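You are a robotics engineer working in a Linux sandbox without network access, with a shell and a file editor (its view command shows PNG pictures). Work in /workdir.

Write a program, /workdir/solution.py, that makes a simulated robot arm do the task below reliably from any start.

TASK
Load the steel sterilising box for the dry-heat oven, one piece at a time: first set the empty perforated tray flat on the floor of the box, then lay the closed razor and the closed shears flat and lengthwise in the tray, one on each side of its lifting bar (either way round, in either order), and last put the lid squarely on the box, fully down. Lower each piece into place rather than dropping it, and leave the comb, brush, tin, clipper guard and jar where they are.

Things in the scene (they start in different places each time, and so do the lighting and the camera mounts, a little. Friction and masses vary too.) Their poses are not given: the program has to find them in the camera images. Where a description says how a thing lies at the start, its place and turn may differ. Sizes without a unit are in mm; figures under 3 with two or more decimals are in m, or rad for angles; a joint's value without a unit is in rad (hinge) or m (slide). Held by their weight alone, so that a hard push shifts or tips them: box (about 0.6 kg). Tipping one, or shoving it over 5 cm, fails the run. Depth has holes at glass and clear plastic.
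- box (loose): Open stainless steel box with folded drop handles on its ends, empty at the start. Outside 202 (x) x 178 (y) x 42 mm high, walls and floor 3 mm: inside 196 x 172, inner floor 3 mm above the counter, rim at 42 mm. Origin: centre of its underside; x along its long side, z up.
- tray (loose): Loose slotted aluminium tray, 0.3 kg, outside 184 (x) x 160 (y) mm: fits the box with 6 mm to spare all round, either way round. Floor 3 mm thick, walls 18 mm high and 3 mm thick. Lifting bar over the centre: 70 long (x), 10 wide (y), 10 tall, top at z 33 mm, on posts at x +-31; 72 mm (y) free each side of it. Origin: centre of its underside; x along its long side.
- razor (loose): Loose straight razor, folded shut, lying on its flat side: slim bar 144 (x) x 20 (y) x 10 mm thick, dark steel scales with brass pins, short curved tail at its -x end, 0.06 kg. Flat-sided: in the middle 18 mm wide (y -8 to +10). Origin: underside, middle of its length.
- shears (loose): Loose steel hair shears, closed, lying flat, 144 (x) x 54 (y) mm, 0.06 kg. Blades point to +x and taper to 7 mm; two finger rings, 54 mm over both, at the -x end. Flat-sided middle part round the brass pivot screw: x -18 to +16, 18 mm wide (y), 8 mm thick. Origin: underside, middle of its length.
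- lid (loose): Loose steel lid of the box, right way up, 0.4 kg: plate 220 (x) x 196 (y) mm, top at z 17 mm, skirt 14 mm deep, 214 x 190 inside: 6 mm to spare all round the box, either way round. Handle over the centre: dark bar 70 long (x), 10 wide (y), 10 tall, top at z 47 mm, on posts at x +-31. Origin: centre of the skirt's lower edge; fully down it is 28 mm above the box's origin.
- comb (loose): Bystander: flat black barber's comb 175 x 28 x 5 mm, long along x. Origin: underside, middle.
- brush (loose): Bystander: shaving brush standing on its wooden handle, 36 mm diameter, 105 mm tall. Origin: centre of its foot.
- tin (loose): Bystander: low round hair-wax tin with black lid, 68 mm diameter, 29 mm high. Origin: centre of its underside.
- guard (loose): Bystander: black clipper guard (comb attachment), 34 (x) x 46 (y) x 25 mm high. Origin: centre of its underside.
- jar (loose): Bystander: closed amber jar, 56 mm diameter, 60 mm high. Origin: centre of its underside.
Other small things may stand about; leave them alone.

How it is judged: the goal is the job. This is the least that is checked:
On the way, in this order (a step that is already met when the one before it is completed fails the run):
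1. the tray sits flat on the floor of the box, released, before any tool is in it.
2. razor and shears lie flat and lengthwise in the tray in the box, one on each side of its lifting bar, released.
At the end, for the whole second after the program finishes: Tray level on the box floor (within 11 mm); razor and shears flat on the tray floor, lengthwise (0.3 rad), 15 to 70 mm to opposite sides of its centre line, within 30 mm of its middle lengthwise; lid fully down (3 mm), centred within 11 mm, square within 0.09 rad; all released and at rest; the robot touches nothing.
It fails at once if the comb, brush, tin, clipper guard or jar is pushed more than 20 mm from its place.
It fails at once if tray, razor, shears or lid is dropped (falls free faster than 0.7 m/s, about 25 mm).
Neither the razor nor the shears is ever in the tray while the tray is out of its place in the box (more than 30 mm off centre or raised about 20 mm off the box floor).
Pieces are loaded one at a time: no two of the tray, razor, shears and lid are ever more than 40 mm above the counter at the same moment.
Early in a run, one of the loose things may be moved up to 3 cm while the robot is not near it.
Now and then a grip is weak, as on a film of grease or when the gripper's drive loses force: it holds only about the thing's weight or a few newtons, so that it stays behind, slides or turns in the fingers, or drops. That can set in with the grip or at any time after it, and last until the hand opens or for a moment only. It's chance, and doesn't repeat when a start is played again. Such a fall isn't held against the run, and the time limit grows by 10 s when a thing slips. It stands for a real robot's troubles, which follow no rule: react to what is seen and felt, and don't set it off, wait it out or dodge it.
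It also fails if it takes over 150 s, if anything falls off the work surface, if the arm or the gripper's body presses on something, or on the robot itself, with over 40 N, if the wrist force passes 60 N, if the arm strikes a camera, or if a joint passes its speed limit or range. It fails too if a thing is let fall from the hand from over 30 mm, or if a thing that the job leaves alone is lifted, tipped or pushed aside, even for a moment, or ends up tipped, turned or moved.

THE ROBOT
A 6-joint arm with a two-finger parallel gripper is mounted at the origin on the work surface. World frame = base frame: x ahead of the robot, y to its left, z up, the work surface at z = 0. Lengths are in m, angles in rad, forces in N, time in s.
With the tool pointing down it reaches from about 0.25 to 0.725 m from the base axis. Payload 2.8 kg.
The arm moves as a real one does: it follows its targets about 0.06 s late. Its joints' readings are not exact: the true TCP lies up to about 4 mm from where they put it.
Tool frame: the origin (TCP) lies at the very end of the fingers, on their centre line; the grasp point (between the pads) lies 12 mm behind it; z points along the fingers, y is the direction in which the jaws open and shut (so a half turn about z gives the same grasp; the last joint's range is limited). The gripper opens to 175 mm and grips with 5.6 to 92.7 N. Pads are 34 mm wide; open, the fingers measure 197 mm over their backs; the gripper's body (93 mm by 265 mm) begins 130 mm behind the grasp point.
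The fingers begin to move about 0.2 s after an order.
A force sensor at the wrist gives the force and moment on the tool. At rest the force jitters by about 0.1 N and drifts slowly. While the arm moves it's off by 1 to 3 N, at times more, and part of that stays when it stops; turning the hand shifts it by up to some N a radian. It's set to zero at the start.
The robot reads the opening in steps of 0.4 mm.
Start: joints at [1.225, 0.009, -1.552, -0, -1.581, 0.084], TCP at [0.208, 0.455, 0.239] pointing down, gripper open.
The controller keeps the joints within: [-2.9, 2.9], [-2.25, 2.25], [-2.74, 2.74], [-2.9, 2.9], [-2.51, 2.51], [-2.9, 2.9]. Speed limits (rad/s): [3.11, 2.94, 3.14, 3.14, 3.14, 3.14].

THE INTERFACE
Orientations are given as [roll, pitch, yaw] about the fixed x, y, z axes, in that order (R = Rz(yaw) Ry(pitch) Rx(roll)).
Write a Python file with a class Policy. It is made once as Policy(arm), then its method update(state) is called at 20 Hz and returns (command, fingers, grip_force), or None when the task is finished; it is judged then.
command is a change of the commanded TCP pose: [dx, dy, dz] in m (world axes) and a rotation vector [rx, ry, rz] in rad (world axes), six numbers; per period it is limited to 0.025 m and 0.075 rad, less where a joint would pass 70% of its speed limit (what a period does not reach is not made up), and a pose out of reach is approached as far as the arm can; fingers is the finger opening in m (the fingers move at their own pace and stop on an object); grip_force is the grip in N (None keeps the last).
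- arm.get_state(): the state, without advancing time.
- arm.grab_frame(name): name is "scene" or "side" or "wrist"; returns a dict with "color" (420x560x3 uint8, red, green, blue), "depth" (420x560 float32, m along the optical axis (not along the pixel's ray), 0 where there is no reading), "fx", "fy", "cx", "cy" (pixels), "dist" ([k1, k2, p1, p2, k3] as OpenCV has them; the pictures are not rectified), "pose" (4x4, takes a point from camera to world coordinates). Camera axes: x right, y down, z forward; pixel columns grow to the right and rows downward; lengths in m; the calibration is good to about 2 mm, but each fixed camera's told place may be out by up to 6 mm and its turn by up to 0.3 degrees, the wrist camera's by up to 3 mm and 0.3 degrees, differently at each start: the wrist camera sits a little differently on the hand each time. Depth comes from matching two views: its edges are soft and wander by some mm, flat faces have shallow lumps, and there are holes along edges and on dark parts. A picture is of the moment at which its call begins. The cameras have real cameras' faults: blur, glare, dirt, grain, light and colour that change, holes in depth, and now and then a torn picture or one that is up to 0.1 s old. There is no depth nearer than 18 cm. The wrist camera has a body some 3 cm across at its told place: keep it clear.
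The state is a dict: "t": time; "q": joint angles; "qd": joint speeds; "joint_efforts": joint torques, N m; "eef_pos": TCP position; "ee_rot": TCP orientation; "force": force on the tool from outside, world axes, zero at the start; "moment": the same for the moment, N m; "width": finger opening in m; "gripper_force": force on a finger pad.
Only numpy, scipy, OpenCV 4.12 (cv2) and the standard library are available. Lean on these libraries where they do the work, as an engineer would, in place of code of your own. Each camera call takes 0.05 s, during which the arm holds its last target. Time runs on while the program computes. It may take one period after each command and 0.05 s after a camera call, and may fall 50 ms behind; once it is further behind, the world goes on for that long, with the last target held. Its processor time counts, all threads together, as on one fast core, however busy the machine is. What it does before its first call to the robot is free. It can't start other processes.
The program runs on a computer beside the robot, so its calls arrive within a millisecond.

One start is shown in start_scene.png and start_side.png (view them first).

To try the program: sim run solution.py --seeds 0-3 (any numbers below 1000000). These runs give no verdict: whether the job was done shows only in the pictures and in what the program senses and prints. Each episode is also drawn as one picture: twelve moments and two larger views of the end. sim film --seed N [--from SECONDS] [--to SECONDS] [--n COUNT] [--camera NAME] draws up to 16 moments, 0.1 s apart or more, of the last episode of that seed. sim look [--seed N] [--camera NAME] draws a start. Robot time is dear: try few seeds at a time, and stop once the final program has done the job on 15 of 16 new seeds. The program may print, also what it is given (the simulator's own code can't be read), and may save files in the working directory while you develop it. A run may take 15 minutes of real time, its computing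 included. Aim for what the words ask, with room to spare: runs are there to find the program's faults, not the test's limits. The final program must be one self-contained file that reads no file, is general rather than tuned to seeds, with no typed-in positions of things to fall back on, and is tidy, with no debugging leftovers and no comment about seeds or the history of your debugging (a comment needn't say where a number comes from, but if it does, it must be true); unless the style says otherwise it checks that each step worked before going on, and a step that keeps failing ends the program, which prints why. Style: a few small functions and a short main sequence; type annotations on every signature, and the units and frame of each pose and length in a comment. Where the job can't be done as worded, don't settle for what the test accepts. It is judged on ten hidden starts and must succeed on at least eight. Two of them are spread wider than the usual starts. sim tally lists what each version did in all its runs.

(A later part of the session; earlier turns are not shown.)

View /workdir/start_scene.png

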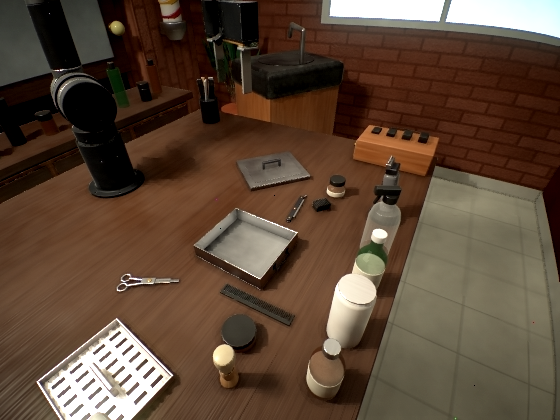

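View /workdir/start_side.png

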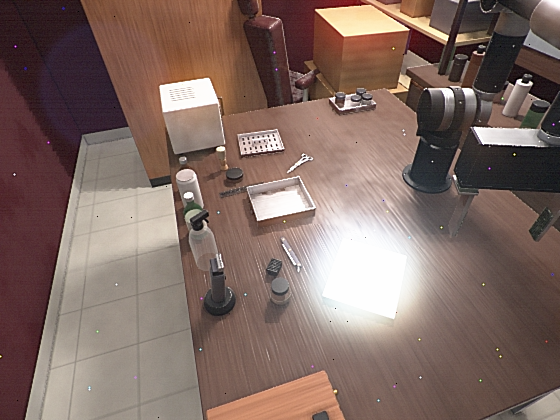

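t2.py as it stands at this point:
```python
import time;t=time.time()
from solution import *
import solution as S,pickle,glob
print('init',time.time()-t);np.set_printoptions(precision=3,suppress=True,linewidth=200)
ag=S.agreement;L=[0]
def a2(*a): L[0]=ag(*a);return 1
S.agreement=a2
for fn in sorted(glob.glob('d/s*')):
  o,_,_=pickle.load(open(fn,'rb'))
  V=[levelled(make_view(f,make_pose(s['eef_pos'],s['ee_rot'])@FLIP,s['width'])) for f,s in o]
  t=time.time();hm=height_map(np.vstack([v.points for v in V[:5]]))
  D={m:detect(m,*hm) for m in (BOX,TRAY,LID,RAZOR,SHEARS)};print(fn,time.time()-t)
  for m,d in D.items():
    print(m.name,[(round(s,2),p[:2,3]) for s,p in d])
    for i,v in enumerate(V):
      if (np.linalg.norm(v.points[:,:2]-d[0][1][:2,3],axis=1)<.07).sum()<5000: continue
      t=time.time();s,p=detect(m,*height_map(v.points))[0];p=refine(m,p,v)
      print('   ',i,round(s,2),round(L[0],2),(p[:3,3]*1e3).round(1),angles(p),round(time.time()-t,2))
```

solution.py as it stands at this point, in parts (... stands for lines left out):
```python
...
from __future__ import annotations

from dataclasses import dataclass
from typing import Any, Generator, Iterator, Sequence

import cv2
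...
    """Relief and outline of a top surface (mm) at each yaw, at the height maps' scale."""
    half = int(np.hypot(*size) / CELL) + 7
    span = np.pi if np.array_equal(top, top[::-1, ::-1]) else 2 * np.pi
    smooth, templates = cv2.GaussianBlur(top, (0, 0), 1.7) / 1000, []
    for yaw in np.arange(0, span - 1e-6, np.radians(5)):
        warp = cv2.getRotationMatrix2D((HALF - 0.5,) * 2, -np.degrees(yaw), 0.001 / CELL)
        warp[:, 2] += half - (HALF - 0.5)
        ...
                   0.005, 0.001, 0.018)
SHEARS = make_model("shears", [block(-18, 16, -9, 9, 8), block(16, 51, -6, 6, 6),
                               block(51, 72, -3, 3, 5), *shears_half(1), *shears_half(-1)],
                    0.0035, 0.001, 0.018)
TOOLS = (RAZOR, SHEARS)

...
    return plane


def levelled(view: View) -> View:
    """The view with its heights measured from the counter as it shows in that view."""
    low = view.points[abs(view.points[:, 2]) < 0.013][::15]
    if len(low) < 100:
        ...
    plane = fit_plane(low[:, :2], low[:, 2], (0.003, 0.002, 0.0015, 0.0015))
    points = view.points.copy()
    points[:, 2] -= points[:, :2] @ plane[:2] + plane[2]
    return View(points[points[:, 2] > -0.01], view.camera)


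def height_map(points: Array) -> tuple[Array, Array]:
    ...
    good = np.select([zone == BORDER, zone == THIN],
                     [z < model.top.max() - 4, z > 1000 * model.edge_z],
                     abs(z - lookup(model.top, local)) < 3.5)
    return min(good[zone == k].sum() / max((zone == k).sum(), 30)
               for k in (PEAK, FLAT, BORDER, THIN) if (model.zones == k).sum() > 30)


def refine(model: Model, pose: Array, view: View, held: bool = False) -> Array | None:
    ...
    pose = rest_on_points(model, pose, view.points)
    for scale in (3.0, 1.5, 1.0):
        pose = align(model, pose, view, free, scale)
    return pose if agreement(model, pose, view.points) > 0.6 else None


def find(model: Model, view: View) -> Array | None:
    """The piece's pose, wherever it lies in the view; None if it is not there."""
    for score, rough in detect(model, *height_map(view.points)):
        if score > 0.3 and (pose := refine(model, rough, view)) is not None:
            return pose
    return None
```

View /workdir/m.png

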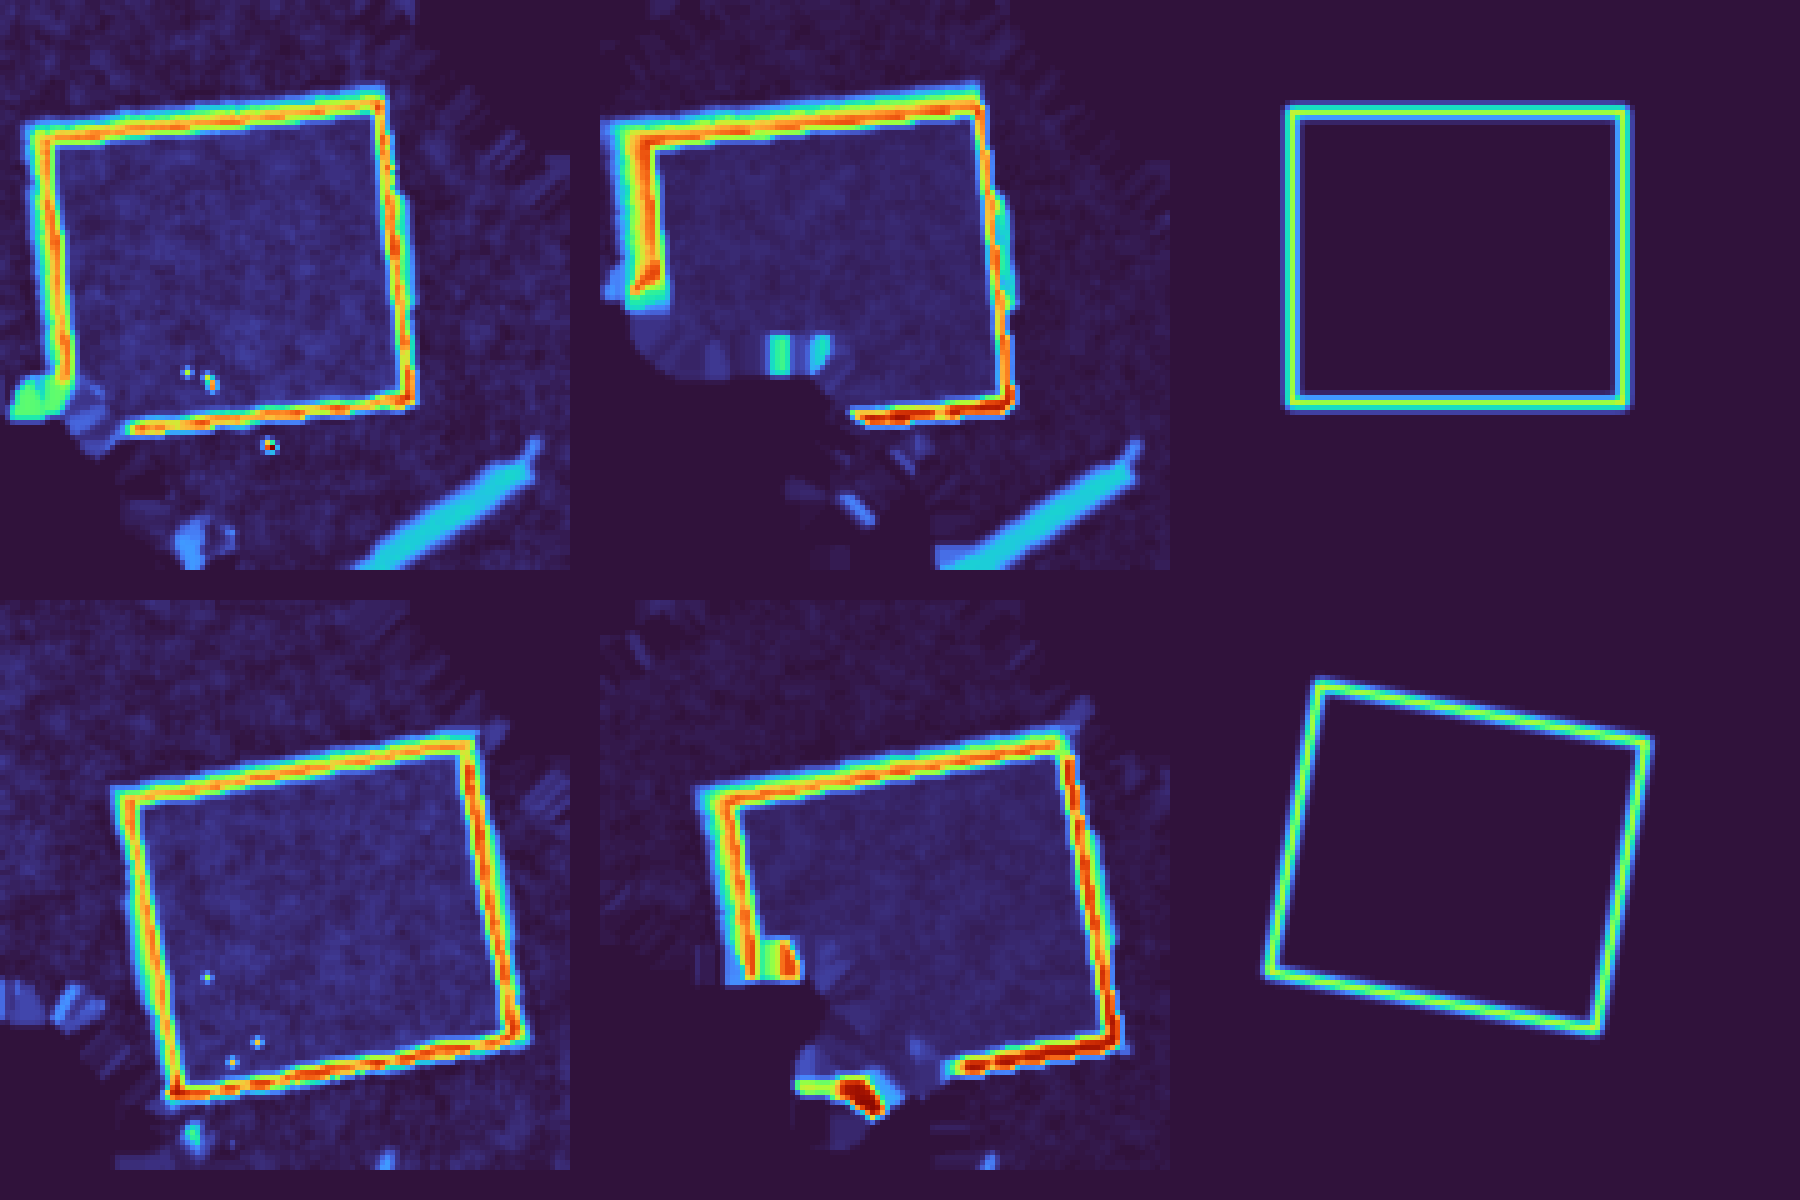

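```bash
cd /workdir; python3 - <<'E'
s=open('solution.py').read()
def rep(a,b):
    global s
    assert s.count(a)==1,a
    s=s.replace(a,b)
rep('''    smooth, templates = cv2.GaussianBlur(top, (0, 0), 1.7) / 1000, []
''','''    thick = ndimage.grey_dilation(top, 1 + 2 * int(top.max() / 20))  # tall edges look thicker
    smooth, templates = cv2.GaussianBlur(thick, (0, 0), 1.7) / 1000, []
''')
rep("0.0035, 0.001","0.003, 0.001")
rep('''    return min(good[zone == k].sum() / max((zone == k).sum(), 30)
               for k in (PEAK, FLAT, BORDER, THIN) if (model.zones == k).sum() > 30)
''','''    if np.isin(zone, (PEAK, FLAT, THIN)).sum() < 100:
        return 0.0
    return min(good[zone == k].mean() for k in (PEAK, FLAT, BORDER, THIN) if (zone == k).sum() > 30)
''')
rep("return pose if agreement(model, pose, view.points) > 0.6 else None","return pose if pose[2, 3] > -0.003 and agreement(model, pose, view.points) > 0.65 else None")
rep('''def levelled(view: View) -> View:
    """The view with its heights measured from the counter as it shows in that view."""''','''def levelled(view: View) -> tuple[View, float]:
    """The view with heights taken from the counter, and the counter's height (m) as it was."""''')
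rep('''    return View(points[points[:, 2] > -0.01], view.camera)
''','''    counter = view.camera[:2] @ plane[:2] + plane[2]
    return View(points[points[:, 2] > -0.01], view.camera - (0, 0, counter)), counter
''')
rep("if score > 0.3 and","if score > 0.55 and")
s+='''

def standing(points: Array) -> Array:
    """World points (m), about 1 cm apart, on the tops of whatever stands on the counter."""
    heights, corner = height_map(points)
    tops = ndimage.maximum_filter(ndimage.grey_opening(heights, 3), 3)[::3, ::3]
    rows, cols = np.nonzero(tops > 0.004)
    return np.column_stack([corner + 3 * CELL * np.column_stack([cols, rows]), tops[rows, cols]])


# ---------------------------------------------------------------- planning and checks

def plan_carry(model: Model, start: Array, goal: Array, things: Array) -> tuple[float, float]:
    """Bow (m) of the route over the least clutter, and the height (m) to carry the piece at."""
    options = []
    for bow in (0.0, 0.05, 0.10, 0.15, 0.20):
        path, tallest, clutter = route(start, goal, bow)[::2], RIM + 0.005, 0
        if bow and np.hypot(path[:, 0], path[:, 1]).min() < 0.36:
            break
        for row in path:
            gap = (abs(to_local(make_pose(row[:3], (0, 0, row[5])), things)[:, :2])
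                   - model.size).max(axis=1)
            tallest = things[gap < 0.02, 2].max(initial=tallest)
            clutter += (gap < 0.05).sum() / len(path)
        options.append((clutter + 5000 * tallest + 150 * bow, bow, tallest + CLEARANCE))
    return min(options)[1:]


def offset_from(seat: Array, pose: Array) -> tuple[Array, float, float]:
    """A pose's position (m) in the seat's frame, its tilt, and its turn either way round (rad)."""
    local = np.linalg.inv(seat) @ pose
    tilt = np.arccos(min(local[2, 2], 1.0))
    return local[:3, 3], tilt, abs(wrap(2 * angles(local)[2])) / 2


def is_seated(seat: Array, pose: Array | None) -> bool:
    """Whether the tray or the lid lies level, centred and fully down on its seat."""
    if pose is None:
        return False
    (x, y, z), tilt, turn = offset_from(seat, pose)
    return max(abs(x), abs(y)) < 0.009 and abs(z) < 0.003 and tilt < 0.025 and turn < 0.08


def side_of(tool: Model, tray: Array, view: View) -> int:
    """The side (+1 or -1, tray frame y) on which a tool lies flat and lengthwise; else 0."""
    inside = (abs(to_local(tray, view.points)[:, :2]) < TRAY.size - 0.004).all(axis=1)
    pose = find(tool, View(view.points[inside], view.camera))
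    if pose is None:
        return 0
    (x, y, z), tilt, turn = offset_from(tray, pose)
    flat = abs(z - FLOOR) < 0.0025 and tilt < 0.04
    return int(np.sign(y)) if flat and turn < 0.2 and abs(x) < 0.02 and 0.02 < abs(y) < 0.065 else 0


# ---------------------------------------------------------------- the robot

class Robot:
    """Guarded moves, gripping and pictures. Heights are taken from the counter as last seen."""

    def __init__(self, arm: Any) -> None:
        self.arm = arm
        self.state: dict = {}
        self.opening = WIDE             # m, ordered finger opening
        self.held: Model | None = None
        self.counter = 0.0              # m, counter height in the arm's own readings

    def hand(self) -> Array:
        """Present pose of the hand."""
        return make_pose(self.state["eef_pos"] - (0, 0, self.counter), self.state["ee_rot"]) @ FLIP

    def step(self, command: Array) -> Steps:
        """Send one command (m and rad, world axes) and make sure the piece is still held."""
        yield command
        if self.held and self.state["width"] < self.held.grip_width - 0.004:
            name, self.held = self.held.name, None
            raise Setback(f"the {name} slipped from the fingers")

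    def pause(self, seconds: float) -> Steps:
        """Hold still."""
        for _ in range(round(seconds / PERIOD)):
            yield from self.step(np.zeros(6))

    def move(self, goal: Array, bow: float = 0.0, speed: float = SPEED) -> Steps:
        """Take the hand smoothly to a pose at up to `speed` (m/s); stop at a collision."""
        last, force = self.hand(), self.state["force"]
        path = route(last, goal, bow)
        metres, radians = np.linalg.norm(np.diff(path, axis=0).reshape(-1, 2, 3), axis=2).T
        clock = np.append(0, np.cumsum(np.maximum(metres / speed, radians / TURN_SPEED) + 1e-9))
        count = int(max(1.5 * clock[-1], 2 * np.sqrt(metres.sum())) / PERIOD) + 2
        for share in np.arange(1, count + 1) / count:
            row = [np.interp(clock[-1] * share ** 2 * (3 - 2 * share), clock, c) for c in path.T]
            pose = make_pose(row[:3], row[3:])
            turn = Rotation.from_matrix(pose[:3, :3] @ last[:3, :3].T).as_rotvec()
            yield from self.step(np.append(pose[:3, 3] - last[:3, 3], turn))
            last = pose
            if np.linalg.norm(self.state["force"] - force) > BUMP:
                raise Setback("the hand met something on its way")
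        yield from self.pause(0.1)

    def rise(self, z: float) -> Steps:
        """Go straight up to TCP height z (m), unless already there."""
        if self.hand()[2, 3] < z - 0.01:
            yield from self.move(at_height(self.hand(), z))

    def lower(self, goal: Array, overrun: float) -> Steps:
        """Sink towards a pose and up to `overrun` (m) past it, until something bears the hand.

        Returns how far (m) above the pose the hand came to rest.
        """
        unloaded = self.state["force"][2]
        while self.state["force"][2] - unloaded < TOUCH:
            dx, dy, dz = goal[:3, 3] - self.hand()[:3, 3]
            if dz > overrun:
                break
            sink = np.clip(4 * (-dz - 0.005), 0.010, 0.030) * PERIOD
            yield from self.step(np.array([0.1 * dx, 0.1 * dy, -sink, 0, 0, 0]))
        for _ in range(20):
            if self.state["force"][2] - unloaded < TOUCH / 2:
                break
            yield from self.step(np.array([0, 0, 0.0003, 0, 0, 0]))
        return self.hand()[2, 3] - goal[2, 3]

    def set_fingers(self, opening: float) -> Steps:
        """Order an opening (m) and wait until the fingers reach it or stop on something."""
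        self.opening, widths = opening, [self.state["width"]]
        while abs(widths[-1] - opening) > 0.002 and len(widths) < 30:
            yield from self.step(np.zeros(6))
            widths.append(self.state["width"])
            if len(widths) > 9 and np.ptp(widths[-4:]) < 0.0005:
                break

    def grip(self, model: Model) -> Steps:
        """Close on a piece and check its width."""
        yield from self.set_fingers(0.0)
        if abs(self.state["width"] - model.grip_width) > 0.0035:
            raise Setback(f"the fingers did not close properly on the {model.name}")
        self.held = model

    def release(self) -> Steps:
        """Open the fingers just enough to come away."""
        self.held = None
        yield from self.set_fingers(NARROW - 0.004)

    def snap(self, count: int = 2) -> Steps:
        """Let the arm settle and return a levelled view made of `count` wrist frames."""
        yield from self.pause(0.2)
        frames = [self.arm.grab_frame("wrist") for _ in range(count)]
        told = make_pose(self.state["eef_pos"], self.state["ee_rot"]) @ FLIP
        view, self.counter = levelled(make_view(frames, told, self.state["width"]))
        return view


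# ---------------------------------------------------------------- the task

class Policy:
    """Runs the task as one generator, a control period at a time."""

    def __init__(self, arm: Any) -> None:
        self.robot = Robot(arm)
        self.where: dict[Model, Array] = {}   # last known pose of each piece
        self.origin: dict[Model, Array] = {}  # where each piece first lay
        self.sides = {RAZOR: 0, SHEARS: 0}    # side of the tray each tool is known to lie on
        self.things = np.zeros((0, 3))        # m, world points on what has been seen standing
        self.steps = self.run()

    def update(self, state: dict) -> tuple[Array, float, float] | None:
        """Return the next command, finger opening (m) and grip force (N); None when finished."""
        self.robot.state = state
        try:
            return next(self.steps), self.robot.opening, GRIP_FORCE
        except StopIteration:
            print("The box is loaded and closed.")
        except Setback as reason:
            print(f"Giving up: {reason}.")
        return None

    def run(self) -> Steps:
        """The main sequence."""
        yield from self.survey([BOX, TRAY, RAZOR, SHEARS, LID])
        yield from self.locate(BOX)
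        for pieces in ([TRAY], [RAZOR, SHEARS], [LID]):
            yield from self.load(pieces)

    def load(self, pieces: list[Model]) -> Steps:
        """Bring pieces to the box one by one until all of them are seen to be in place."""
        missing, tries = pieces, dict.fromkeys(pieces, 0)
        while missing:
            model = missing[0]
            if tries[model] == ATTEMPTS:
                raise Setback(f"the {model.name} is not in place after {ATTEMPTS} tries")
            tries[model] += 1
            try:
                yield from self.deliver(model, (yield from self.fetch(model)))
            except Setback as reason:
                print(f"Try {tries[model]} with the {model.name}: {reason}.")
                yield from self.recover(model)
            if np.linalg.norm(self.where[model][:2, 3] - self.where[BOX][:2, 3]) < 0.3:
                missing = yield from self.inspect(pieces)

    def survey(self, models: list[Model]) -> Steps:
        """Sweep the wrist camera over the counter and note roughly where the pieces lie."""
        yield from self.robot.rise(LOOK_Z)
        self.robot.opening, clouds = WIDE, []
        for bearing in np.linspace(1.0, -1.0, 7) * np.copysign(1, polar(self.robot.hand())[1]):
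            yield from self.robot.move(make_pose((0, 0, 0), (0, 0, bearing))
                                       @ make_pose((0.52, 0, SURVEY_Z), (0, 0, np.pi / 2)))
            clouds.append((yield from self.robot.snap(1)).points)
        points = np.vstack(clouds)
        self.things = standing(points)
        radius = np.hypot(points[:, 0], points[:, 1])
        heights, corner = height_map(points[(radius < 0.82) & (points[:, 0] > 0.15)])
        for model in models:
            self.where[model] = detect(model, heights, corner)[0][1]
        yield from self.robot.pause(PERIOD)

    def facing(self, model: Model) -> Array:
        """A piece's pose, turned as the hand is to face it: alike for all, to spare turning."""
        box = self.where[BOX]
        yaw = angles(either_end(box, polar(box)[1]))[2]
        return either_end(self.where[model], yaw)

    def look_at(self, model: Model, z: float = LOOK_Z) -> Steps:
        """Return a view of a piece's last known place, from TCP height z (m) or safely above."""
        pose = self.facing(model)
        goal = make_pose(pose[:3, 3], (0, 0, angles(pose)[2])) @ make_pose((-0.03, 0, 0))
        near = np.linalg.norm(self.things[:, :2] - goal[:2, 3], axis=1) < 0.13
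        yield from self.robot.rise(LOOK_Z)
        self.robot.opening = WIDE
        yield from self.robot.move(at_height(goal, self.things[near, 2].max(initial=z - 0.03) + 0.03))
        yield from self.robot.set_fingers(WIDE)
        return (yield from self.robot.snap())

    def locate(self, model: Model) -> Steps:
        """Measure a piece from straight above, widening the search if need be; returns the view."""
        for z in (LOOK_Z, LOOK_Z, SURVEY_Z, None, LOOK_Z, LOOK_Z):
            if z is None:
                yield from self.survey([model])
                continue
            view = yield from self.look_at(model, z)
            pose = find(model, view)
            if pose is None:
                continue
            shift, _, turn = offset_from(self.where[model], pose)
            self.where[model] = pose
            if np.hypot(*shift[:2]) < 0.035 and turn < 0.5:
                self.things = np.vstack([self.things, standing(view.points)])
                return view
        raise Setback(f"the {model.name} cannot be found")

    def fetch(self, model: Model) -> Steps:
        """Find a piece and grip it; returns its expected pose in the hand frame."""
        robot = self.robot
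        yield from self.locate(model)
        self.origin.setdefault(model, self.where[model])
        grasp = self.facing(model) @ make_pose((0, 0, model.grip_z))
        robot.opening = NARROW
        yield from robot.move(at_height(grasp, max(0.12, grasp[2, 3] + 0.04)))
        yield from robot.set_fingers(NARROW)
        above = model.top.max() / 1000 - model.grip_z + 0.010
        yield from robot.move(at_height(grasp, grasp[2, 3] + above))
        short = yield from robot.lower(grasp, 0.007 if model in TOOLS else -0.001)
        if short > 0.007:
            raise Setback(f"something keeps the fingers from the {model.name}")
        if model in TOOLS:  # lift the fingertips off the surface they have felt
            yield from robot.step(np.array([0, 0, 0.0005, 0, 0, 0]))
        yield from robot.grip(model)
        return np.linalg.inv(grasp) @ self.where[model]

    def seat(self, model: Model) -> Array:
        """The pose at which a piece belongs, turned as the hand faces the box."""
        if model not in TOOLS:
            return self.facing(BOX) @ make_pose((0, 0, FLOOR if model is TRAY else LID_SEAT))
        side = -self.sides[SHEARS if model is RAZOR else RAZOR] or 1
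        return self.facing(TRAY) @ make_pose((0, side * LANE, FLOOR))

    def carry(self, model: Model, target: Array, in_hand: Array) -> Steps:
        """Carry the held piece to above a target; returns the hand pose that will put it there.

        `in_hand` is the piece's expected pose in the hand frame; it is measured on arrival.
        """
        robot = self.robot
        if in_hand[0, 0] < 0:
            target = target @ make_pose((0, 0, 0), (0, 0, np.pi))
        goal = target @ np.linalg.inv(in_hand)
        bow, z = plan_carry(model, robot.hand(), goal, self.things)
        droop = abs(robot.hand()[2, :2]) @ model.size
        yield from robot.rise(z + droop + model.grip_z)
        yield from robot.move(at_height(goal, z + model.grip_z), bow)
        view = yield from robot.snap()
        pose = refine(model, robot.hand() @ in_hand, view, held=True)
        if pose is None:
            raise Setback(f"the {model.name} does not hang as it should")
        goal = target @ np.linalg.inv(pose) @ robot.hand()
        yield from robot.pause(PERIOD)
        return goal

    def deliver(self, model: Model, in_hand: Array) -> Steps:
        """Take the held piece (`in_hand`: its pose in the hand frame) to its seat and let go."""
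        robot, seat = self.robot, self.seat(model)
        goal = yield from self.carry(model, seat, in_hand)
        yield from robot.move(at_height(goal, goal[2, 3] - seat[2, 3] + RIM + 0.012), speed=0.08)
        short = yield from robot.lower(goal, 0.010)
        if short > 0.007:
            raise Setback(f"the {model.name} stops {1000 * short:.0f} mm above its seat")
        yield from robot.release()
        self.where[model] = seat

    def recover(self, model: Model) -> Steps:
        """Free the hand after a setback, putting a piece that is still held back where it lay."""
        robot = self.robot
        try:
            yield from robot.pause(0.3)
            if robot.held:
                home = either_end(self.origin[model], angles(robot.hand())[2])
                goal = home @ make_pose((0, 0, model.grip_z))
                bow, z = plan_carry(model, robot.hand(), goal, self.things)
                yield from robot.rise(z + 0.04)
                yield from robot.move(at_height(goal, z + 0.04), bow)
                yield from robot.lower(goal, 0.010)
        except Setback as reason:
            if robot.held:
                raise
            print(f"While putting it back, {reason}.")
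        if robot.opening == 0.0:  # the piece lies under the hand, or has fallen from there
            self.where[model] = at_height(robot.hand(), 0.0)
            yield from robot.release()

    def inspect(self, pieces: list[Model]) -> Steps:
        """Look at the box; returns those of the pieces that are not in their place."""
        if LID in pieces:
            view = yield from self.look_at(BOX)
            seat = self.seat(LID)
            if is_seated(seat, refine(LID, seat, view)):
                return []
            if (box := refine(BOX, self.where[BOX], view)) is not None:
                self.where[BOX] = box
            return pieces
        view = yield from self.locate(BOX)
        seat = self.seat(TRAY)
        tray = refine(TRAY, seat, view)
        if is_seated(seat, tray):
            self.where[TRAY] = make_pose((*tray[:2, 3], FLOOR), (0, 0, angles(tray)[2]))
        if TRAY in pieces:
            return [] if is_seated(seat, tray) else pieces
        self.sides = {tool: side_of(tool, self.facing(TRAY), view) for tool in TOOLS}
        if self.sides[SHEARS] == self.sides[RAZOR]:
            self.sides[SHEARS] = 0
        return [tool for tool in TOOLS if not self.sides[tool]]
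'''
s=s.replace("Generator, Iterator, Sequence","Generator, Sequence")
open('solution.py','w').write(s)
E
sed -i 's/V=\[levelled(\(.*\)) for f,s in o\]/V=[levelled(\1)[0] for f,s in o]/' t2.py; OMP_NUM_THREADS=1 python3 t2.py | grep -A4 ^box
cat > devtail.py <<'E'

# ---- development logging
import pickle, time, os
np.set_printoptions(precision=3,suppress=True,linewidth=200)
_P=Policy; LOG=[]; FR=[]; NOW=[0]; AG=[0]
_ag=agreement
def agreement(*a): AG[0]=_ag(*a); return AG[0]
_rf=refine
def refine(m,p,v,held=False):
    AG[0]=-1; r=_rf(m,p,v,held)
    d=None if r is None else np.linalg.inv(p)@r
    if r is None: print(f'{NOW[0]:.1f}  refine {m.name} FAIL ag={AG[0]:.2f} at',p[:3,3])
    else: print(f'{NOW[0]:.1f}  {"HELD" if held else "fit"} {m.name} ag={AG[0]:.2f}',(r[:3,3]*1e3).round(1),angles(r),*(('d',(d[:3,3]*1e3).round(1),angles(d)) if held or p[2,3]>0 else ()))
    return r
_pc=plan_carry
def plan_carry(*a): r=_pc(*a); print('   carry',np.array(r)); return r
_lo=Robot.lower
def _lower(s,g,o):
    n=len(LOG); f0=s.state['force'][2]; r=yield from _lo(s,g,o)
    print(f'{NOW[0]:.1f}  lower short={r*1e3:.1f} peak={max([l["force"][2]-f0 for l in LOG[n:]]+[0]):.1f} counter={s.counter*1e3:.1f} xy',((s.hand()-g)[:2,3]*1e3).round(1)); return r
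Robot.lower=_lower
class Arm:
    def __init__(s,a): s.a=a
    def grab_frame(s,n):
        f=s.a.grab_frame(n); FR.append((LOG[-1],f)); return f
class Policy(_P):
    def __init__(s,arm): super().__init__(Arm(arm))
    def update(s,st):
        LOG.append(dict(st,held=s.robot.held and s.robot.held.name)); NOW[0]=st['t']
        try: r=super().update(st)
        except Exception:
            import traceback; print(traceback.format_exc()); r=None
        if r is None:
            fn=f'/workdir/d/r{time.time():.2f}.pkl'; print(NOW[0],fn); pickle.dump((LOG,FR),open(fn,'wb'))
        return r
E
cat solution.py devtail.py > dev.py; sim run dev.py --seeds 1
```

```text
box [(0.85, array([ 0.38 , -0.452])), (0.5, array([ 0.32 , -0.446])), (0.49, array([ 0.44 , -0.455]))]
    3 0.73 0.98 [ 382.2 -448.3    0. ] [0.    0.    3.038] 0.23
    4 0.83 1.0 [ 384.8 -449.2    0. ] [0.    0.    3.039] 0.25
    5 0.72 0.99 [ 385.4 -448.1    0. ] [0.   0.   3.04] 0.21
tray [(0.95, array([ 0.557, -0.059])), (0.74, array([0.557, 0.343])), (0.6, array([ 0.485, -0.461]))]
seed 1: ran (100.49 s, 6.89 s of it while the program computed)
  peaks (forces smoothed over 0.04 s; joint_speed as a share of its limit): {'wrist_N': 15.83, 'joint_speed': 0.68}
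  printed:
    13.0  fit box ag=1.00 [ 427.4 -427.6    0. ] [0.    0.    3.079]
    16.8  fit tray ag=0.99 [583.6 313.7   0.1] [-0.001  0.     1.418]
    20.2  lower short=0.9 peak=0.1 counter=0.1 xy [ 0.1 -0.2]
       carry [0.2   0.075]
    24.7  HELD tray ag=1.00 [ 426.9 -425.6   74.4] [ 0.004  0.003 -0.063] d [ 0.7  2.3 -0.1] [0.002 0.002 0.   ]
    28.6  lower short=0.3 peak=12.4 counter=-0.1 xy [-0.3  0.8]
    30.9  fit box ag=1.00 [ 427.3 -427.5    0. ] [0.   0.   3.08]
    30.9  fit tray ag=1.00 [ 426.4 -426.7    3. ] [-0.001  0.001 -0.062] d [-1.   0.7  0. ] [-0.001  0.001 -0.   ]
    32.8  fit razor ag=0.99 [ 559.1 -220.3   -0.2] [ 0.    -0.003  2.769]
    36.9  lower short=-0.5 peak=15.1 counter=-0.3 xy [-0.7  0.1]
       carry [0.2   0.075]
    Try 1 with the razor: the hand met something on its way.
       carry [0.1   0.075]
    46.1  lower short=3.4 peak=13.3 counter=-0.3 xy [-0.3  0.6]
    48.9  fit box ag=1.00 [ 427.3 -427.4    0. ] [0.    0.    3.079]
    48.9  fit tray ag=1.00 [ 426.5 -426.7    3. ] [ 0.     0.    -0.062] d [-0.9  0.6  0. ] [0. 0. 0.]
    48.9  refine razor FAIL ag=0.00 at [ 0.418 -0.427  0.   ]
    48.9  refine razor FAIL ag=-1.00 at [ 0.478 -0.43   0.   ]
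    48.9  refine razor FAIL ag=-1.00 at [ 0.358 -0.43   0.   ]
    48.9  refine shears FAIL ag=0.00 at [ 0.409 -0.424  0.   ]
    48.9  refine shears FAIL ag=0.00 at [ 0.394 -0.499  0.   ]
    48.9  refine shears FAIL ag=0.00 at [ 0.508 -0.457  0.   ]
    51.3  fit razor ag=0.98 [ 560.2 -216.5   -0.1] [ 0.    -0.003  2.775]
    55.5  lower short=-0.4 peak=13.6 counter=-0.4 xy [-0.6  0.3]
       carry [0.2   0.075]
    58.8  HELD razor ag=0.89 [ 429.5 -379.2   69.8] [-0.    -0.005  3.08 ] d [-1.2 -5.6 -2.8] [-0.    -0.001 -0.   ]
    62.4  lower short=0.4 peak=13.4 counter=-0.2 xy [-1.2  0.4]
    64.7  fit box ag=1.00 [ 427.3 -427.5    0. ] [0.    0.    3.079]
    64.7  fit tray ag=0.89 [ 426.3 -426.6    3. ] [ 0.001  0.001 -0.063] d [-1.   0.8  0. ] [ 0.001  0.001 -0.   ]
    64.7  fit razor ag=0.99 [ 428.6 -386.9    5.9] [-0.     0.     3.062]
    64.7  refine shears FAIL ag=0.00 at [ 0.475 -0.391  0.   ]
    64.7  refine shears FAIL ag=0.00 at [ 0.403 -0.388  0.   ]
    64.7  refine shears FAIL ag=0.00 at [ 0.343 -0.436  0.   ]
    68.9  fit shears ag=0.96 [467.4 274.8  -0. ] [ 0.001  0.003 -1.612]
    72.9  lower short=-1.0 peak=15.6 counter=0.0 xy [ 0.  -0.6]
       carry [0.2   0.075]
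    77.4  HELD shears ag=1.00 [ 418.7 -465.3   71. ] [-0.004 -0.003 -0.064] d [-3.1  3.3 -2.1] [-0.    -0.001 -0.   ]
    81.1  lower short=0.6 peak=11.3 counter=-0.0 xy [-0.8  0.1]
    83.4  fit box ag=1.00 [ 427.3 -427.6    0. ] [0.    0.    3.081]
    83.4  fit tray ag=0.79 [ 426.5 -426.8    3.1] [-0.002  0.001 -0.064] d [-0.9  0.7  0.1] [-0.002  0.001 -0.003]
    83.4  fit razor ag=0.84 [ 428.2 -387.1    5.9] [0.    0.003 3.062]
    83.4  fit shears ag=0.95 [ 423.2 -468.7    5.9] [ 0.     0.001 -0.051]
    86.4  fit lid ag=1.00 [579.6  25.8   0.8] [-0.     0.001  0.228]
    89.9  lower short=0.7 peak=0.6 counter=-0.4 xy [-0.  -0.5]
       carry [0.2   0.075]
    93.6  HELD lid ag=1.00 [ 426.  -426.3   75. ] [-0.002  0.008 -0.061] d [-0.2  1.   0.6] [-0.002  0.006 -0.   ]
    96.6  lower short=1.2 peak=10.2 counter=-0.1 xy [-0.4  0.4]
    98.9  fit lid ag=0.96 [ 427.  -426.6   28.9] [-0.001  0.001 -0.06 ] d [-0.4  0.9  0.9] [-0.001  0.001  0.   ]
    The box is loaded and closed.
    98.8667 /workdir/d/r1799217368.84.pkl
seed 1 drawn, picture: /workdir/pics/film_5_1.png
1 run
Traceback (most recent call last):
  File "/workdir/t2.py", line 18, in <module>
    print('   ',i,round(s,2),round(L[0],2),(p[:3,3]*1e3).round(1),angles(p),round(time.time()-t,2))
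                                            ~^^^^^^
TypeError: 'NoneType' object is not subscriptable
```

View /workdir/pics/film_5_1.png

```bash
cd /workdir; cat > lg.py <<'E'
import pickle,sys,numpy as np,glob
np.set_printoptions(precision=3,suppress=True,linewidth=200)
L,F=pickle.load(open(glob.glob('d/*'+sys.argv[1]+'*')[0],'rb'))
for s in L:
  if float(sys.argv[2])<=s['t']<=float(sys.argv[3]): print(f"{s['t']:.2f}",(s['eef_pos']*1e3).round(1),s['ee_rot'],s['force'].round(1),s['moment'].round(2),f"w{s['width']*1e3:.1f} g{s['gripper_force']:.1f}",s['held'])
E
python3 lg.py 368.84 36.2 40.5;  python3 lg.py 368.84 55.4 56.4
```

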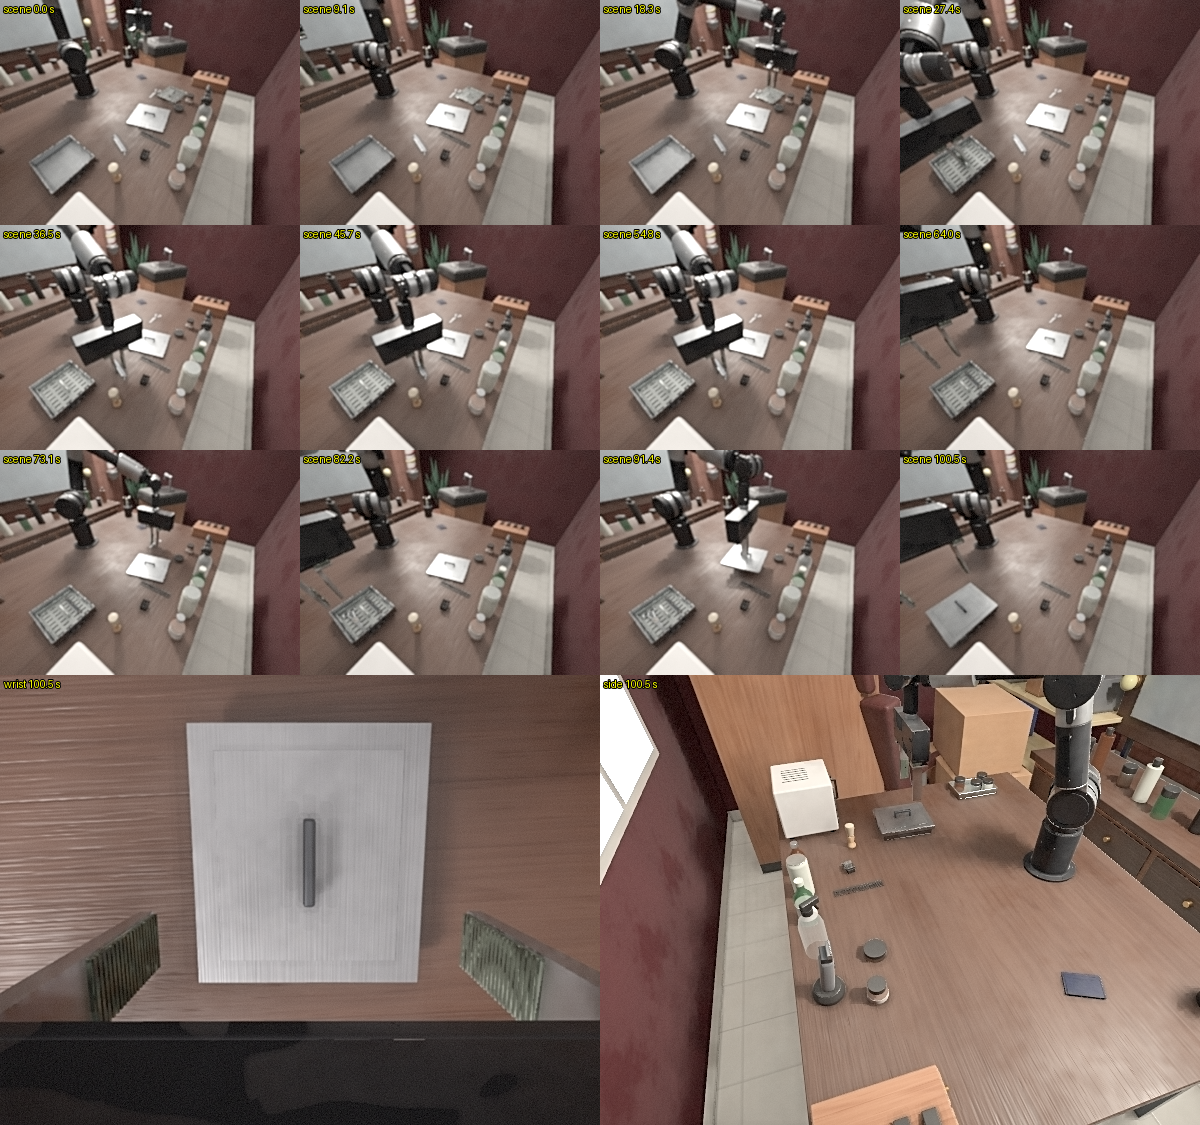

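```text
36.24 [ 558.9 -220.3    0. ] [ 3.141  0.002 -0.37 ] [-2.2  3.4 15.3] [ 0.63  0.61 -0.06] w36.0 g7.5 None
36.29 [ 558.9 -220.3   -0. ] [ 3.141  0.002 -0.37 ] [-2.2  3.5 15.4] [ 0.63  0.6  -0.05] w36.0 g7.5 None
36.34 [ 558.9 -220.3   -0. ] [ 3.141  0.002 -0.37 ] [-2.2  3.4 15.3] [ 0.62  0.62 -0.06] w36.0 g7.5 None
36.39 [ 558.9 -220.3   -0. ] [ 3.141  0.002 -0.37 ] [-2.2  3.4 15.3] [ 0.62  0.61 -0.06] w36.0 g7.5 None
36.44 [ 558.9 -220.3   -0. ] [ 3.141  0.002 -0.37 ] [-2.3  3.4 15.3] [ 0.64  0.61 -0.06] w36.0 g7.5 None
36.49 [ 558.9 -220.3    0. ] [ 3.141  0.002 -0.37 ] [-2.2  3.5 15.3] [ 0.63  0.61 -0.07] w36.0 g7.5 None
36.54 [ 558.9 -220.3   -0. ] [ 3.141  0.002 -0.37 ] [-2.3  3.5 15.4] [ 0.63  0.6  -0.05] w36.0 g7.5 None
36.59 [ 558.9 -220.3    0. ] [ 3.141  0.002 -0.37 ] [-2.3  3.4 15.1] [ 0.62  0.59 -0.05] w36.0 g7.5 None
36.64 [ 558.9 -220.3    0. ] [ 3.141  0.002 -0.37 ] [-1.4  3.1 14.6] [ 0.55  0.37 -0.05] w36.0 g7.1 None
36.69 [ 558.9 -220.3   -0. ] [ 3.141  0.002 -0.37 ] [-1.1  2.9 14.5] [ 0.52  0.28 -0.03] w36.0 g7.1 None
36.74 [ 558.9 -220.3    0. ] [ 3.141  0.002 -0.37 ] [-0.3  2.2 11.2] [ 0.36  0.05 -0.01] w36.0 g5.4 None
36.79 [ 558.9 -220.3    0. ] [ 3.141  0.002 -0.37 ] [-0.2  1.7  7.8] [ 0.28 -0.04 -0.  ] w36.0 g3.8 None
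36.84 [ 558.9 -220.3    0. ] [ 3.141  0.002 -0.37 ] [0.7 1.2 5.8] [ 0.19 -0.31  0.01] w36.0 g2.8 None
36.89 [ 558.9 -220.3    0. ] [ 3.141  0.002 -0.37 ] [1.4 0.6 3. ] [ 0.08 -0.58  0.04] w36.0 g1.3 None
36.94 [ 558.3 -220.2    0.1] [ 3.141  0.003 -0.37 ] [-0.8  0.7 -0.1] [ 0.01  0.   -0.01] w36.0 g0.0 None
36.99 [ 557.4 -220.     0.3] [ 3.141  0.005 -0.371] [-1.1  0.2  0.1] [-0.    0.02 -0.01] w36.0 g0.0 None
37.04 [ 557.1 -220.     1. ] [ 3.141  0.006 -0.371] [-1.1 -0.1  0.1] [0.02 0.04 0.  ] w36.0 g0.0 None
37.09 [ 557.4 -220.2    1.8] [ 3.141  0.005 -0.371] [-0.8  0.   0.4] [ 0.  0. -0.] w36.0 g0.0 None
37.14 [ 557.8 -220.3    2.6] [ 3.141  0.004 -0.371] [-0.5  0.2  0.1] [-0.01 -0.   -0.  ] w36.0 g0.0 None
37.19 [ 558.2 -220.5    3.2] [ 3.141  0.003 -0.371] [-0.5  0.3  0. ] [-0.01  0.   -0.01] w36.0 g0.0 None
37.24 [ 558.4 -220.5    3.6] [ 3.141  0.002 -0.371] [-0.6 -0.   0. ] [-0.    0.01 -0.  ] w30.5 g0.0 None
37.29 [ 558.5 -220.6    3.9] [ 3.141  0.002 -0.371] [-0.4  0.4 -0. ] [ 0.04 -0.01  0.  ] w20.3 g0.0 None
37.34 [ 558.6 -220.6    4. ] [ 3.142  0.002 -0.371] [-0.4  0.4 -0.5] [-0.01  0.01 -0.  ] w17.6 g50.0 None
37.39 [ 558.6 -220.6    4.1] [ 3.142  0.002 -0.371] [-0.5  0.6 -0.5] [ 0.01  0.01 -0.01] w17.6 g50.0 None
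37.44 [ 558.6 -220.6    4.2] [ 3.142  0.002 -0.371] [-0.5  0.3 -0.5] [0.   0.01 0.  ] w17.6 g50.0 None
37.49 [ 558.6 -220.6    4.3] [ 3.142  0.002 -0.371] [-0.4  0.3 -0.6] [ 0.    0.01 -0.01] w17.6 g50.0 None
37.54 [ 558.6 -220.6    4.5] [ 3.142  0.002 -0.371] [-0.2  0.3 -1.3] [ 0.   -0.01  0.  ] w17.6 g50.0 razor
37.59 [ 558.2 -220.5    5.4] [ 3.141  0.003 -0.371] [-0.2  1.  -1.9] [ 0.01 -0.   -0.02] w17.6 g50.0 razor
37.64 [ 557.7 -220.3    8.3] [ 3.141  0.005 -0.371] [-0.3  0.6 -2.6] [ 0.01  0.04 -0.01] w17.6 g50.0 razor
37.69 [ 557.4 -220.2   13.6] [ 3.141  0.005 -0.371] [-1.1  0.8 -2.3] [0.01 0.03 0.  ] w17.6 g50.0 razor
37.74 [ 557.7 -220.3   21.2] [ 3.141  0.005 -0.371] [-0.4  0.7 -3.3] [ 0.01  0.01 -0.01] w17.6 g50.0 razor
37.79 [ 558.3 -220.5   30.3] [ 3.141  0.003 -0.371] [-0.6  0.6 -1.5] [0.   0.01 0.  ] w17.6 g50.0 razor
37.84 [ 558.9 -220.7   40. ] [ 3.142  0.001 -0.371] [-0.6 -0.9  0.6] [0.01 0.   0.01] w17.6 g50.0 razor
37.89 [ 559.3 -220.8   49.5] [-3.142 -0.    -0.371] [-0.2  0.1  1.1] [-0.01  0.01 -0.01] w17.6 g50.0 razor
37.94 [ 559.7 -220.9   58.5] [-3.141 -0.001 -0.371] [-1.7  0.8  1.3] [-0.    0.01 -0.  ] w17.6 g50.0 razor
37.99 [ 559.9 -221.    66.3] [-3.141 -0.002 -0.371] [-1.1  0.5  0.1] [ 0.01  0.01 -0.02] w17.6 g50.0 razor
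38.04 [ 560.1 -221.    72.5] [-3.141 -0.002 -0.371] [-1.3  0.6  0.9] [ 0.02  0.01 -0.01] w17.6 g50.0 razor
38.09 [ 560.2 -221.1   76.6] [-3.141 -0.003 -0.371] [-1.2  0.1  1.4] [ 0.    0.01 -0.01] w17.6 g50.0 razor
38.14 [ 560.2 -221.1   78.2] [-3.141 -0.003 -0.371] [-0.6  0.1  1.7] [-0.01 -0.01 -0.  ] w17.6 g50.0 razor
38.19 [ 559.9 -221.    78.2] [-3.141 -0.002 -0.371] [-0.6  0.3 -1. ] [ 0.02  0.03 -0.  ] w17.6 g50.0 razor
38.24 [ 559.9 -221.    78.2] [-3.141 -0.002 -0.371] [-0.4  0.2 -0.6] [0.01 0.01 0.  ] w17.6 g50.0 razor
38.29 [ 559.  -220.9   77.7] [-3.141 -0.001 -0.37 ] [ 2.  -0.6 -0.2] [-0.01 -0.19 -0.  ] w17.6 g50.0 razor
38.34 [ 555.4 -220.3   76.5] [ 3.141  0.003 -0.369] [ 1.4 -0.1  0.2] [-0.   -0.18  0.  ] w17.6 g50.0 razor
38.39 [ 549.7 -219.6   75.3] [ 3.141  0.006 -0.366] [ 0.9 -0.  -0.6] [-0.   -0.16 -0.01] w17.6 g50.0 razor
38.44 [ 542.6 -219.    74.6] [ 3.141  0.007 -0.363] [ 0.5  2.4 -0.2] [-0.01 -0.13  0.  ] w17.6 g50.0 razor
38.49 [ 534.1 -218.3   74.5] [ 3.141  0.008 -0.36 ] [ 1.4  0.2 -0.6] [-0.01 -0.15 -0.01] w17.6 g50.0 razor
38.54 [ 524.3 -217.5   74.7] [ 3.141  0.008 -0.355] [ 2.5  1.1 -0.8] [-0.01 -0.14 -0.  ] w17.6 g50.0 razor
38.59 [ 513.1 -216.5   74.8] [ 3.141  0.007 -0.35 ] [ 1.8  0.2 -1. ] [-0.01 -0.12  0.01] w17.6 g50.0 razor
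38.64 [ 500.6 -215.2   75. ] [ 3.142  0.007 -0.344] [ 1.2  1.1 -0.8] [-0.02 -0.11  0.01] w17.6 g50.0 razor
38.69 [ 486.8 -213.7   75. ] [-3.142  0.007 -0.338] [ 0.7  0.5 -0.5] [-0.02 -0.1  -0.01] w17.6 g50.0 razor
38.74 [ 472.  -211.9   75. ] [-3.141  0.007 -0.331] [-0.  -0.3  0.7] [-0.02 -0.09  0.  ] w17.6 g50.0 razor
38.79 [ 456.3 -209.9   75.1] [-3.141  0.008 -0.323] [ 0.3 -0.6  1.2] [-0.01 -0.08 -0.02] w17.6 g50.0 razor
38.84 [ 439.8 -207.6   75. ] [-3.141  0.008 -0.314] [-0.3 -1.  -0.9] [-0.02 -0.07 -0.  ] w17.6 g50.0 razor
38.89 [ 422.7 -205.2   75.1] [-3.141  0.008 -0.305] [-1.6  0.  -2.6] [-0.01 -0.04  0.01] w17.6 g50.0 razor
38.94 [ 405.2 -202.8   75. ] [-3.141  0.007 -0.294] [-1.7  1.7 -1.2] [ 0.03  0.01 -0.02] w17.6 g50.0 razor
38.99 [ 388.  -200.8   75. ] [-3.141  0.005 -0.281] [-2.2  0.9 -0.7] [ 0.03 -0.03 -0.01] w17.6 g50.0 razor
39.04 [ 370.3 -199.2   75. ] [-3.141  0.003 -0.266] [-0.5  2.9 -1.7] [ 0.08 -0.06 -0.01] w17.6 g50.0 razor
39.09 [ 351.7 -198.5   75. ] [-3.141  0.002 -0.244] [-2.1  5.  -0.3] [ 0.36  0.08 -0.01] w17.6 g50.0 razor
39.14 [ 335.  -202.2   75.6] [-3.141  0.001 -0.213] [-10.7   7.9  -3.2] [ 0.9   1.01 -0.02] w17.6 g50.0 razor
39.19 [ 328.  -213.5   77.5] [ 3.141 -0.003 -0.192] [-3.4 -3.6  2.1] [-0.5   0.42  0.02] w17.6 g49.9 razor
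39.24 [ 326.3 -220.7   77.7] [ 3.141 -0.002 -0.194] [-2.8 -3.8  0.6] [-0.52  0.18 -0.  ] w17.6 g50.0 razor
39.29 [ 326.4 -222.1   76.5] [-3.141  0.001 -0.193] [-0.6 -0.4 -0.4] [-0.09 -0.03  0.  ] w17.6 g49.9 razor
39.34 [ 326.3 -221.6   75.1] [-3.14   0.004 -0.191] [-1.   0.2 -0.9] [-0.06  0.03  0.  ] w17.6 g50.0 razor
39.39 [ 326.4 -221.    74.3] [-3.14   0.005 -0.19 ] [-1.2  0.5 -0.8] [ 0.04  0.   -0.01] w17.6 g50.0 razor
39.44 [ 326.9 -220.6   74. ] [-3.14   0.006 -0.188] [-0.9  0.4 -0.8] [0.02 0.01 0.01] w17.6 g50.0 razor
39.49 [ 327.4 -220.4   74.2] [-3.14   0.005 -0.187] [-1.3  0.7 -0.8] [ 0.04  0.04 -0.  ] w17.6 g50.0 razor
39.54 [ 328.4 -220.5   74.9] [-3.14   0.004 -0.186] [-0.9  0.5 -1.2] [ 0.04  0.05 -0.01] w17.6 g50.0 razor
39.59 [ 328.9 -220.6   76.8] [-3.14   0.003 -0.186] [ 0.3  0.3 -2.2] [-0.03 -0.06  0.01] w17.6 g50.0 razor
39.64 [ 328.6 -220.3   80.7] [-3.14   0.005 -0.185] [ 0.   0.3 -1.6] [ 0.01  0.01 -0.01] w17.6 g50.0 razor
39.69 [ 328.6 -220.3   86.3] [-3.14   0.006 -0.185] [-0.4 -0.  -1.1] [ 0.    0.01 -0.01] w17.6 g50.0 razor
39.74 [ 328.9 -220.4   93. ] [-3.14   0.004 -0.185] [-0.7  1.  -0.1] [-0.    0.01  0.01] w17.6 g50.0 razor
39.79 [ 329.4 -220.7   99.9] [-3.14   0.003 -0.185] [-0.3  0.7  0.3] [0.01 0.   0.01] w17.6 g50.0 razor
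39.84 [ 329.8 -220.9  106.2] [-3.141  0.001 -0.185] [-1.2  0.6  0.6] [ 0.02 -0.01 -0.  ] w17.6 g50.0 razor
39.89 [ 330.  -221.2  111.4] [ 3.141  0.    -0.185] [-1.  -0.6  0.6] [-0.01 -0.01 -0.01] w17.6 g50.0 razor
39.94 [ 330.1 -221.4  114.9] [ 3.141 -0.    -0.185] [-0.2 -0.6  1.3] [ 0.01  0.01 -0.  ] w17.6 g50.0 razor
39.99 [ 330.1 -221.5  116.4] [ 3.141 -0.001 -0.185] [-0.5 -0.3  0.9] [-0.01 -0.01  0.01] w17.6 g50.0 razor
40.04 [ 329.9 -221.4  116.5] [ 3.141 -0.    -0.185] [-0.6  0.  -1.1] [0.03 0.04 0.  ] w17.6 g50.0 razor
40.09 [ 329.9 -221.3  116.5] [ 3.141 -0.    -0.185] [-0.6 -0.6 -1. ] [-0.07 -0.01  0.01] w17.6 g49.9 razor
40.14 [ 329.7 -220.4  116.4] [ 3.141  0.    -0.188] [-0.  -1.3 -0.2] [-0.24 -0.11 -0.  ] w17.6 g50.0 razor
40.19 [ 328.2 -216.9  115.9] [ 3.141  0.002 -0.196] [ 0.1 -1.6 -0.8] [-0.28 -0.1  -0.01] w17.6 g49.9 razor
40.24 [ 325.6 -210.3  115.2] [ 3.141  0.004 -0.208] [ 0.8 -0.2  0.1] [-0.24 -0.    0.01] w17.6 g49.9 razor
40.29 [ 323.5 -201.1  115. ] [ 3.141  0.005 -0.226] [-3.1 -0.4 -0.3] [-0.11  0.38 -0.  ] w17.6 g49.9 razor
40.34 [ 326.2 -191.3  115.7] [ 3.141  0.003 -0.247] [-6.8  3.6 -0.2] [0.4  0.78 0.  ] w17.6 g49.9 razor
40.39 [ 335.4 -184.8  117.2] [ 3.141  0.002 -0.263] [-6.   4.5  1. ] [ 0.5  0.6 -0. ] w17.6 g49.9 razor
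40.44 [ 350.7 -183.6  118.5] [ 3.14   0.001 -0.275] [-2.1  2.4  0.4] [ 0.3   0.21 -0.01] w17.6 g50.0 razor
40.49 [ 368.4 -185.7  118.6] [ 3.14  -0.    -0.287] [-0.7  1.3 -0.4] [0.12 0.02 0.  ] w17.6 g50.0 razor
55.41 [ 560.1 -216.4    0. ] [ 3.142  0.001 -0.366] [1.2 0.3 3. ] [ 0.02 -0.5   0.02] w36.0 g1.4 None
55.46 [ 559.6 -216.3    0.1] [ 3.141  0.002 -0.366] [-0.7  0.2 -0.4] [ 0.02 -0.01 -0.01] w36.0 g0.0 None
55.51 [ 558.7 -216.     0.3] [ 3.141  0.005 -0.366] [-0.9  0.3 -0.5] [0.02 0.02 0.  ] w36.0 g0.0 None
55.56 [ 558.4 -215.9    1. ] [ 3.141  0.005 -0.366] [-0.8  0.6  0.1] [ 0.01  0.04 -0.01] w36.0 g0.0 None
55.61 [ 558.7 -216.     1.8] [ 3.141  0.004 -0.366] [-0.9  0.4  0.3] [-0.  0.  0.] w36.0 g0.0 None
55.66 [ 559.1 -216.1    2.5] [ 3.141  0.003 -0.366] [-0.7  0.4  0.2] [ 0.   -0.01 -0.  ] w36.0 g0.0 None
55.71 [ 559.5 -216.2    3.2] [ 3.141  0.002 -0.366] [-0.3  0.2  0.1] [ 0.   -0.02 -0.01] w36.0 g0.0 None
55.76 [ 559.7 -216.3    3.6] [ 3.142  0.002 -0.366] [-0.7  0.1  0.3] [-0.01 -0.    0.01] w30.5 g0.0 None
55.81 [ 559.8 -216.4    3.9] [ 3.141  0.002 -0.366] [-0.6 -0.3  0.2] [-0.09  0.01 -0.01] w20.3 g0.2 None
55.86 [ 559.9 -216.4    4. ] [ 3.142  0.002 -0.366] [-0.7  0.2 -0.3] [-0.    0.   -0.01] w17.6 g50.0 None
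55.91 [ 559.9 -216.4    4.1] [ 3.142  0.002 -0.366] [-0.7  0.5 -0.4] [0.02 0.02 0.  ] w17.6 g50.0 None
55.96 [ 559.9 -216.4    4.2] [ 3.142  0.001 -0.366] [-0.7  0.4 -0.5] [0.01 0.01 0.  ] w17.6 g50.0 None
56.01 [ 560.  -216.4    4.3] [ 3.142  0.001 -0.366] [-0.7  0.3 -0.3] [-0.01 -0.   -0.01] w17.6 g50.0 None
56.06 [ 559.9 -216.4    4.5] [ 3.142  0.002 -0.366] [-0.5  0.4 -1. ] [ 0.01 -0.01 -0.01] w17.6 g50.0 razor
56.11 [ 559.5 -216.3    5.4] [ 3.141  0.003 -0.366] [-0.1  0.1 -2.2] [ 0.01  0.   -0.  ] w17.6 g50.0 razor
56.16 [ 559.  -216.1    8.2] [ 3.141  0.004 -0.366] [-0.9  0.2 -2.5] [ 0.    0.04 -0.01] w17.6 g50.0 razor
56.21 [ 558.7 -216.    13.6] [ 3.141  0.005 -0.366] [-0.4 -0.8 -2.4] [ 0.02  0.03 -0.  ] w17.6 g50.0 razor
56.26 [ 559.  -216.1   21.2] [ 3.141  0.004 -0.366] [ 0.3 -0.8 -2.7] [ 0.02  0.02 -0.01] w17.6 g50.0 razor
56.31 [ 559.6 -216.3   30.3] [ 3.141  0.003 -0.366] [-1.4 -0.6 -2.2] [ 0.02 -0.   -0.  ] w17.6 g50.0 razor
56.36 [ 560.2 -216.5   39.9] [ 3.142  0.001 -0.366] [-0.9  0.6 -0.1] [ 0.01 -0.01  0.01] w17.6 g50.0 razor
```

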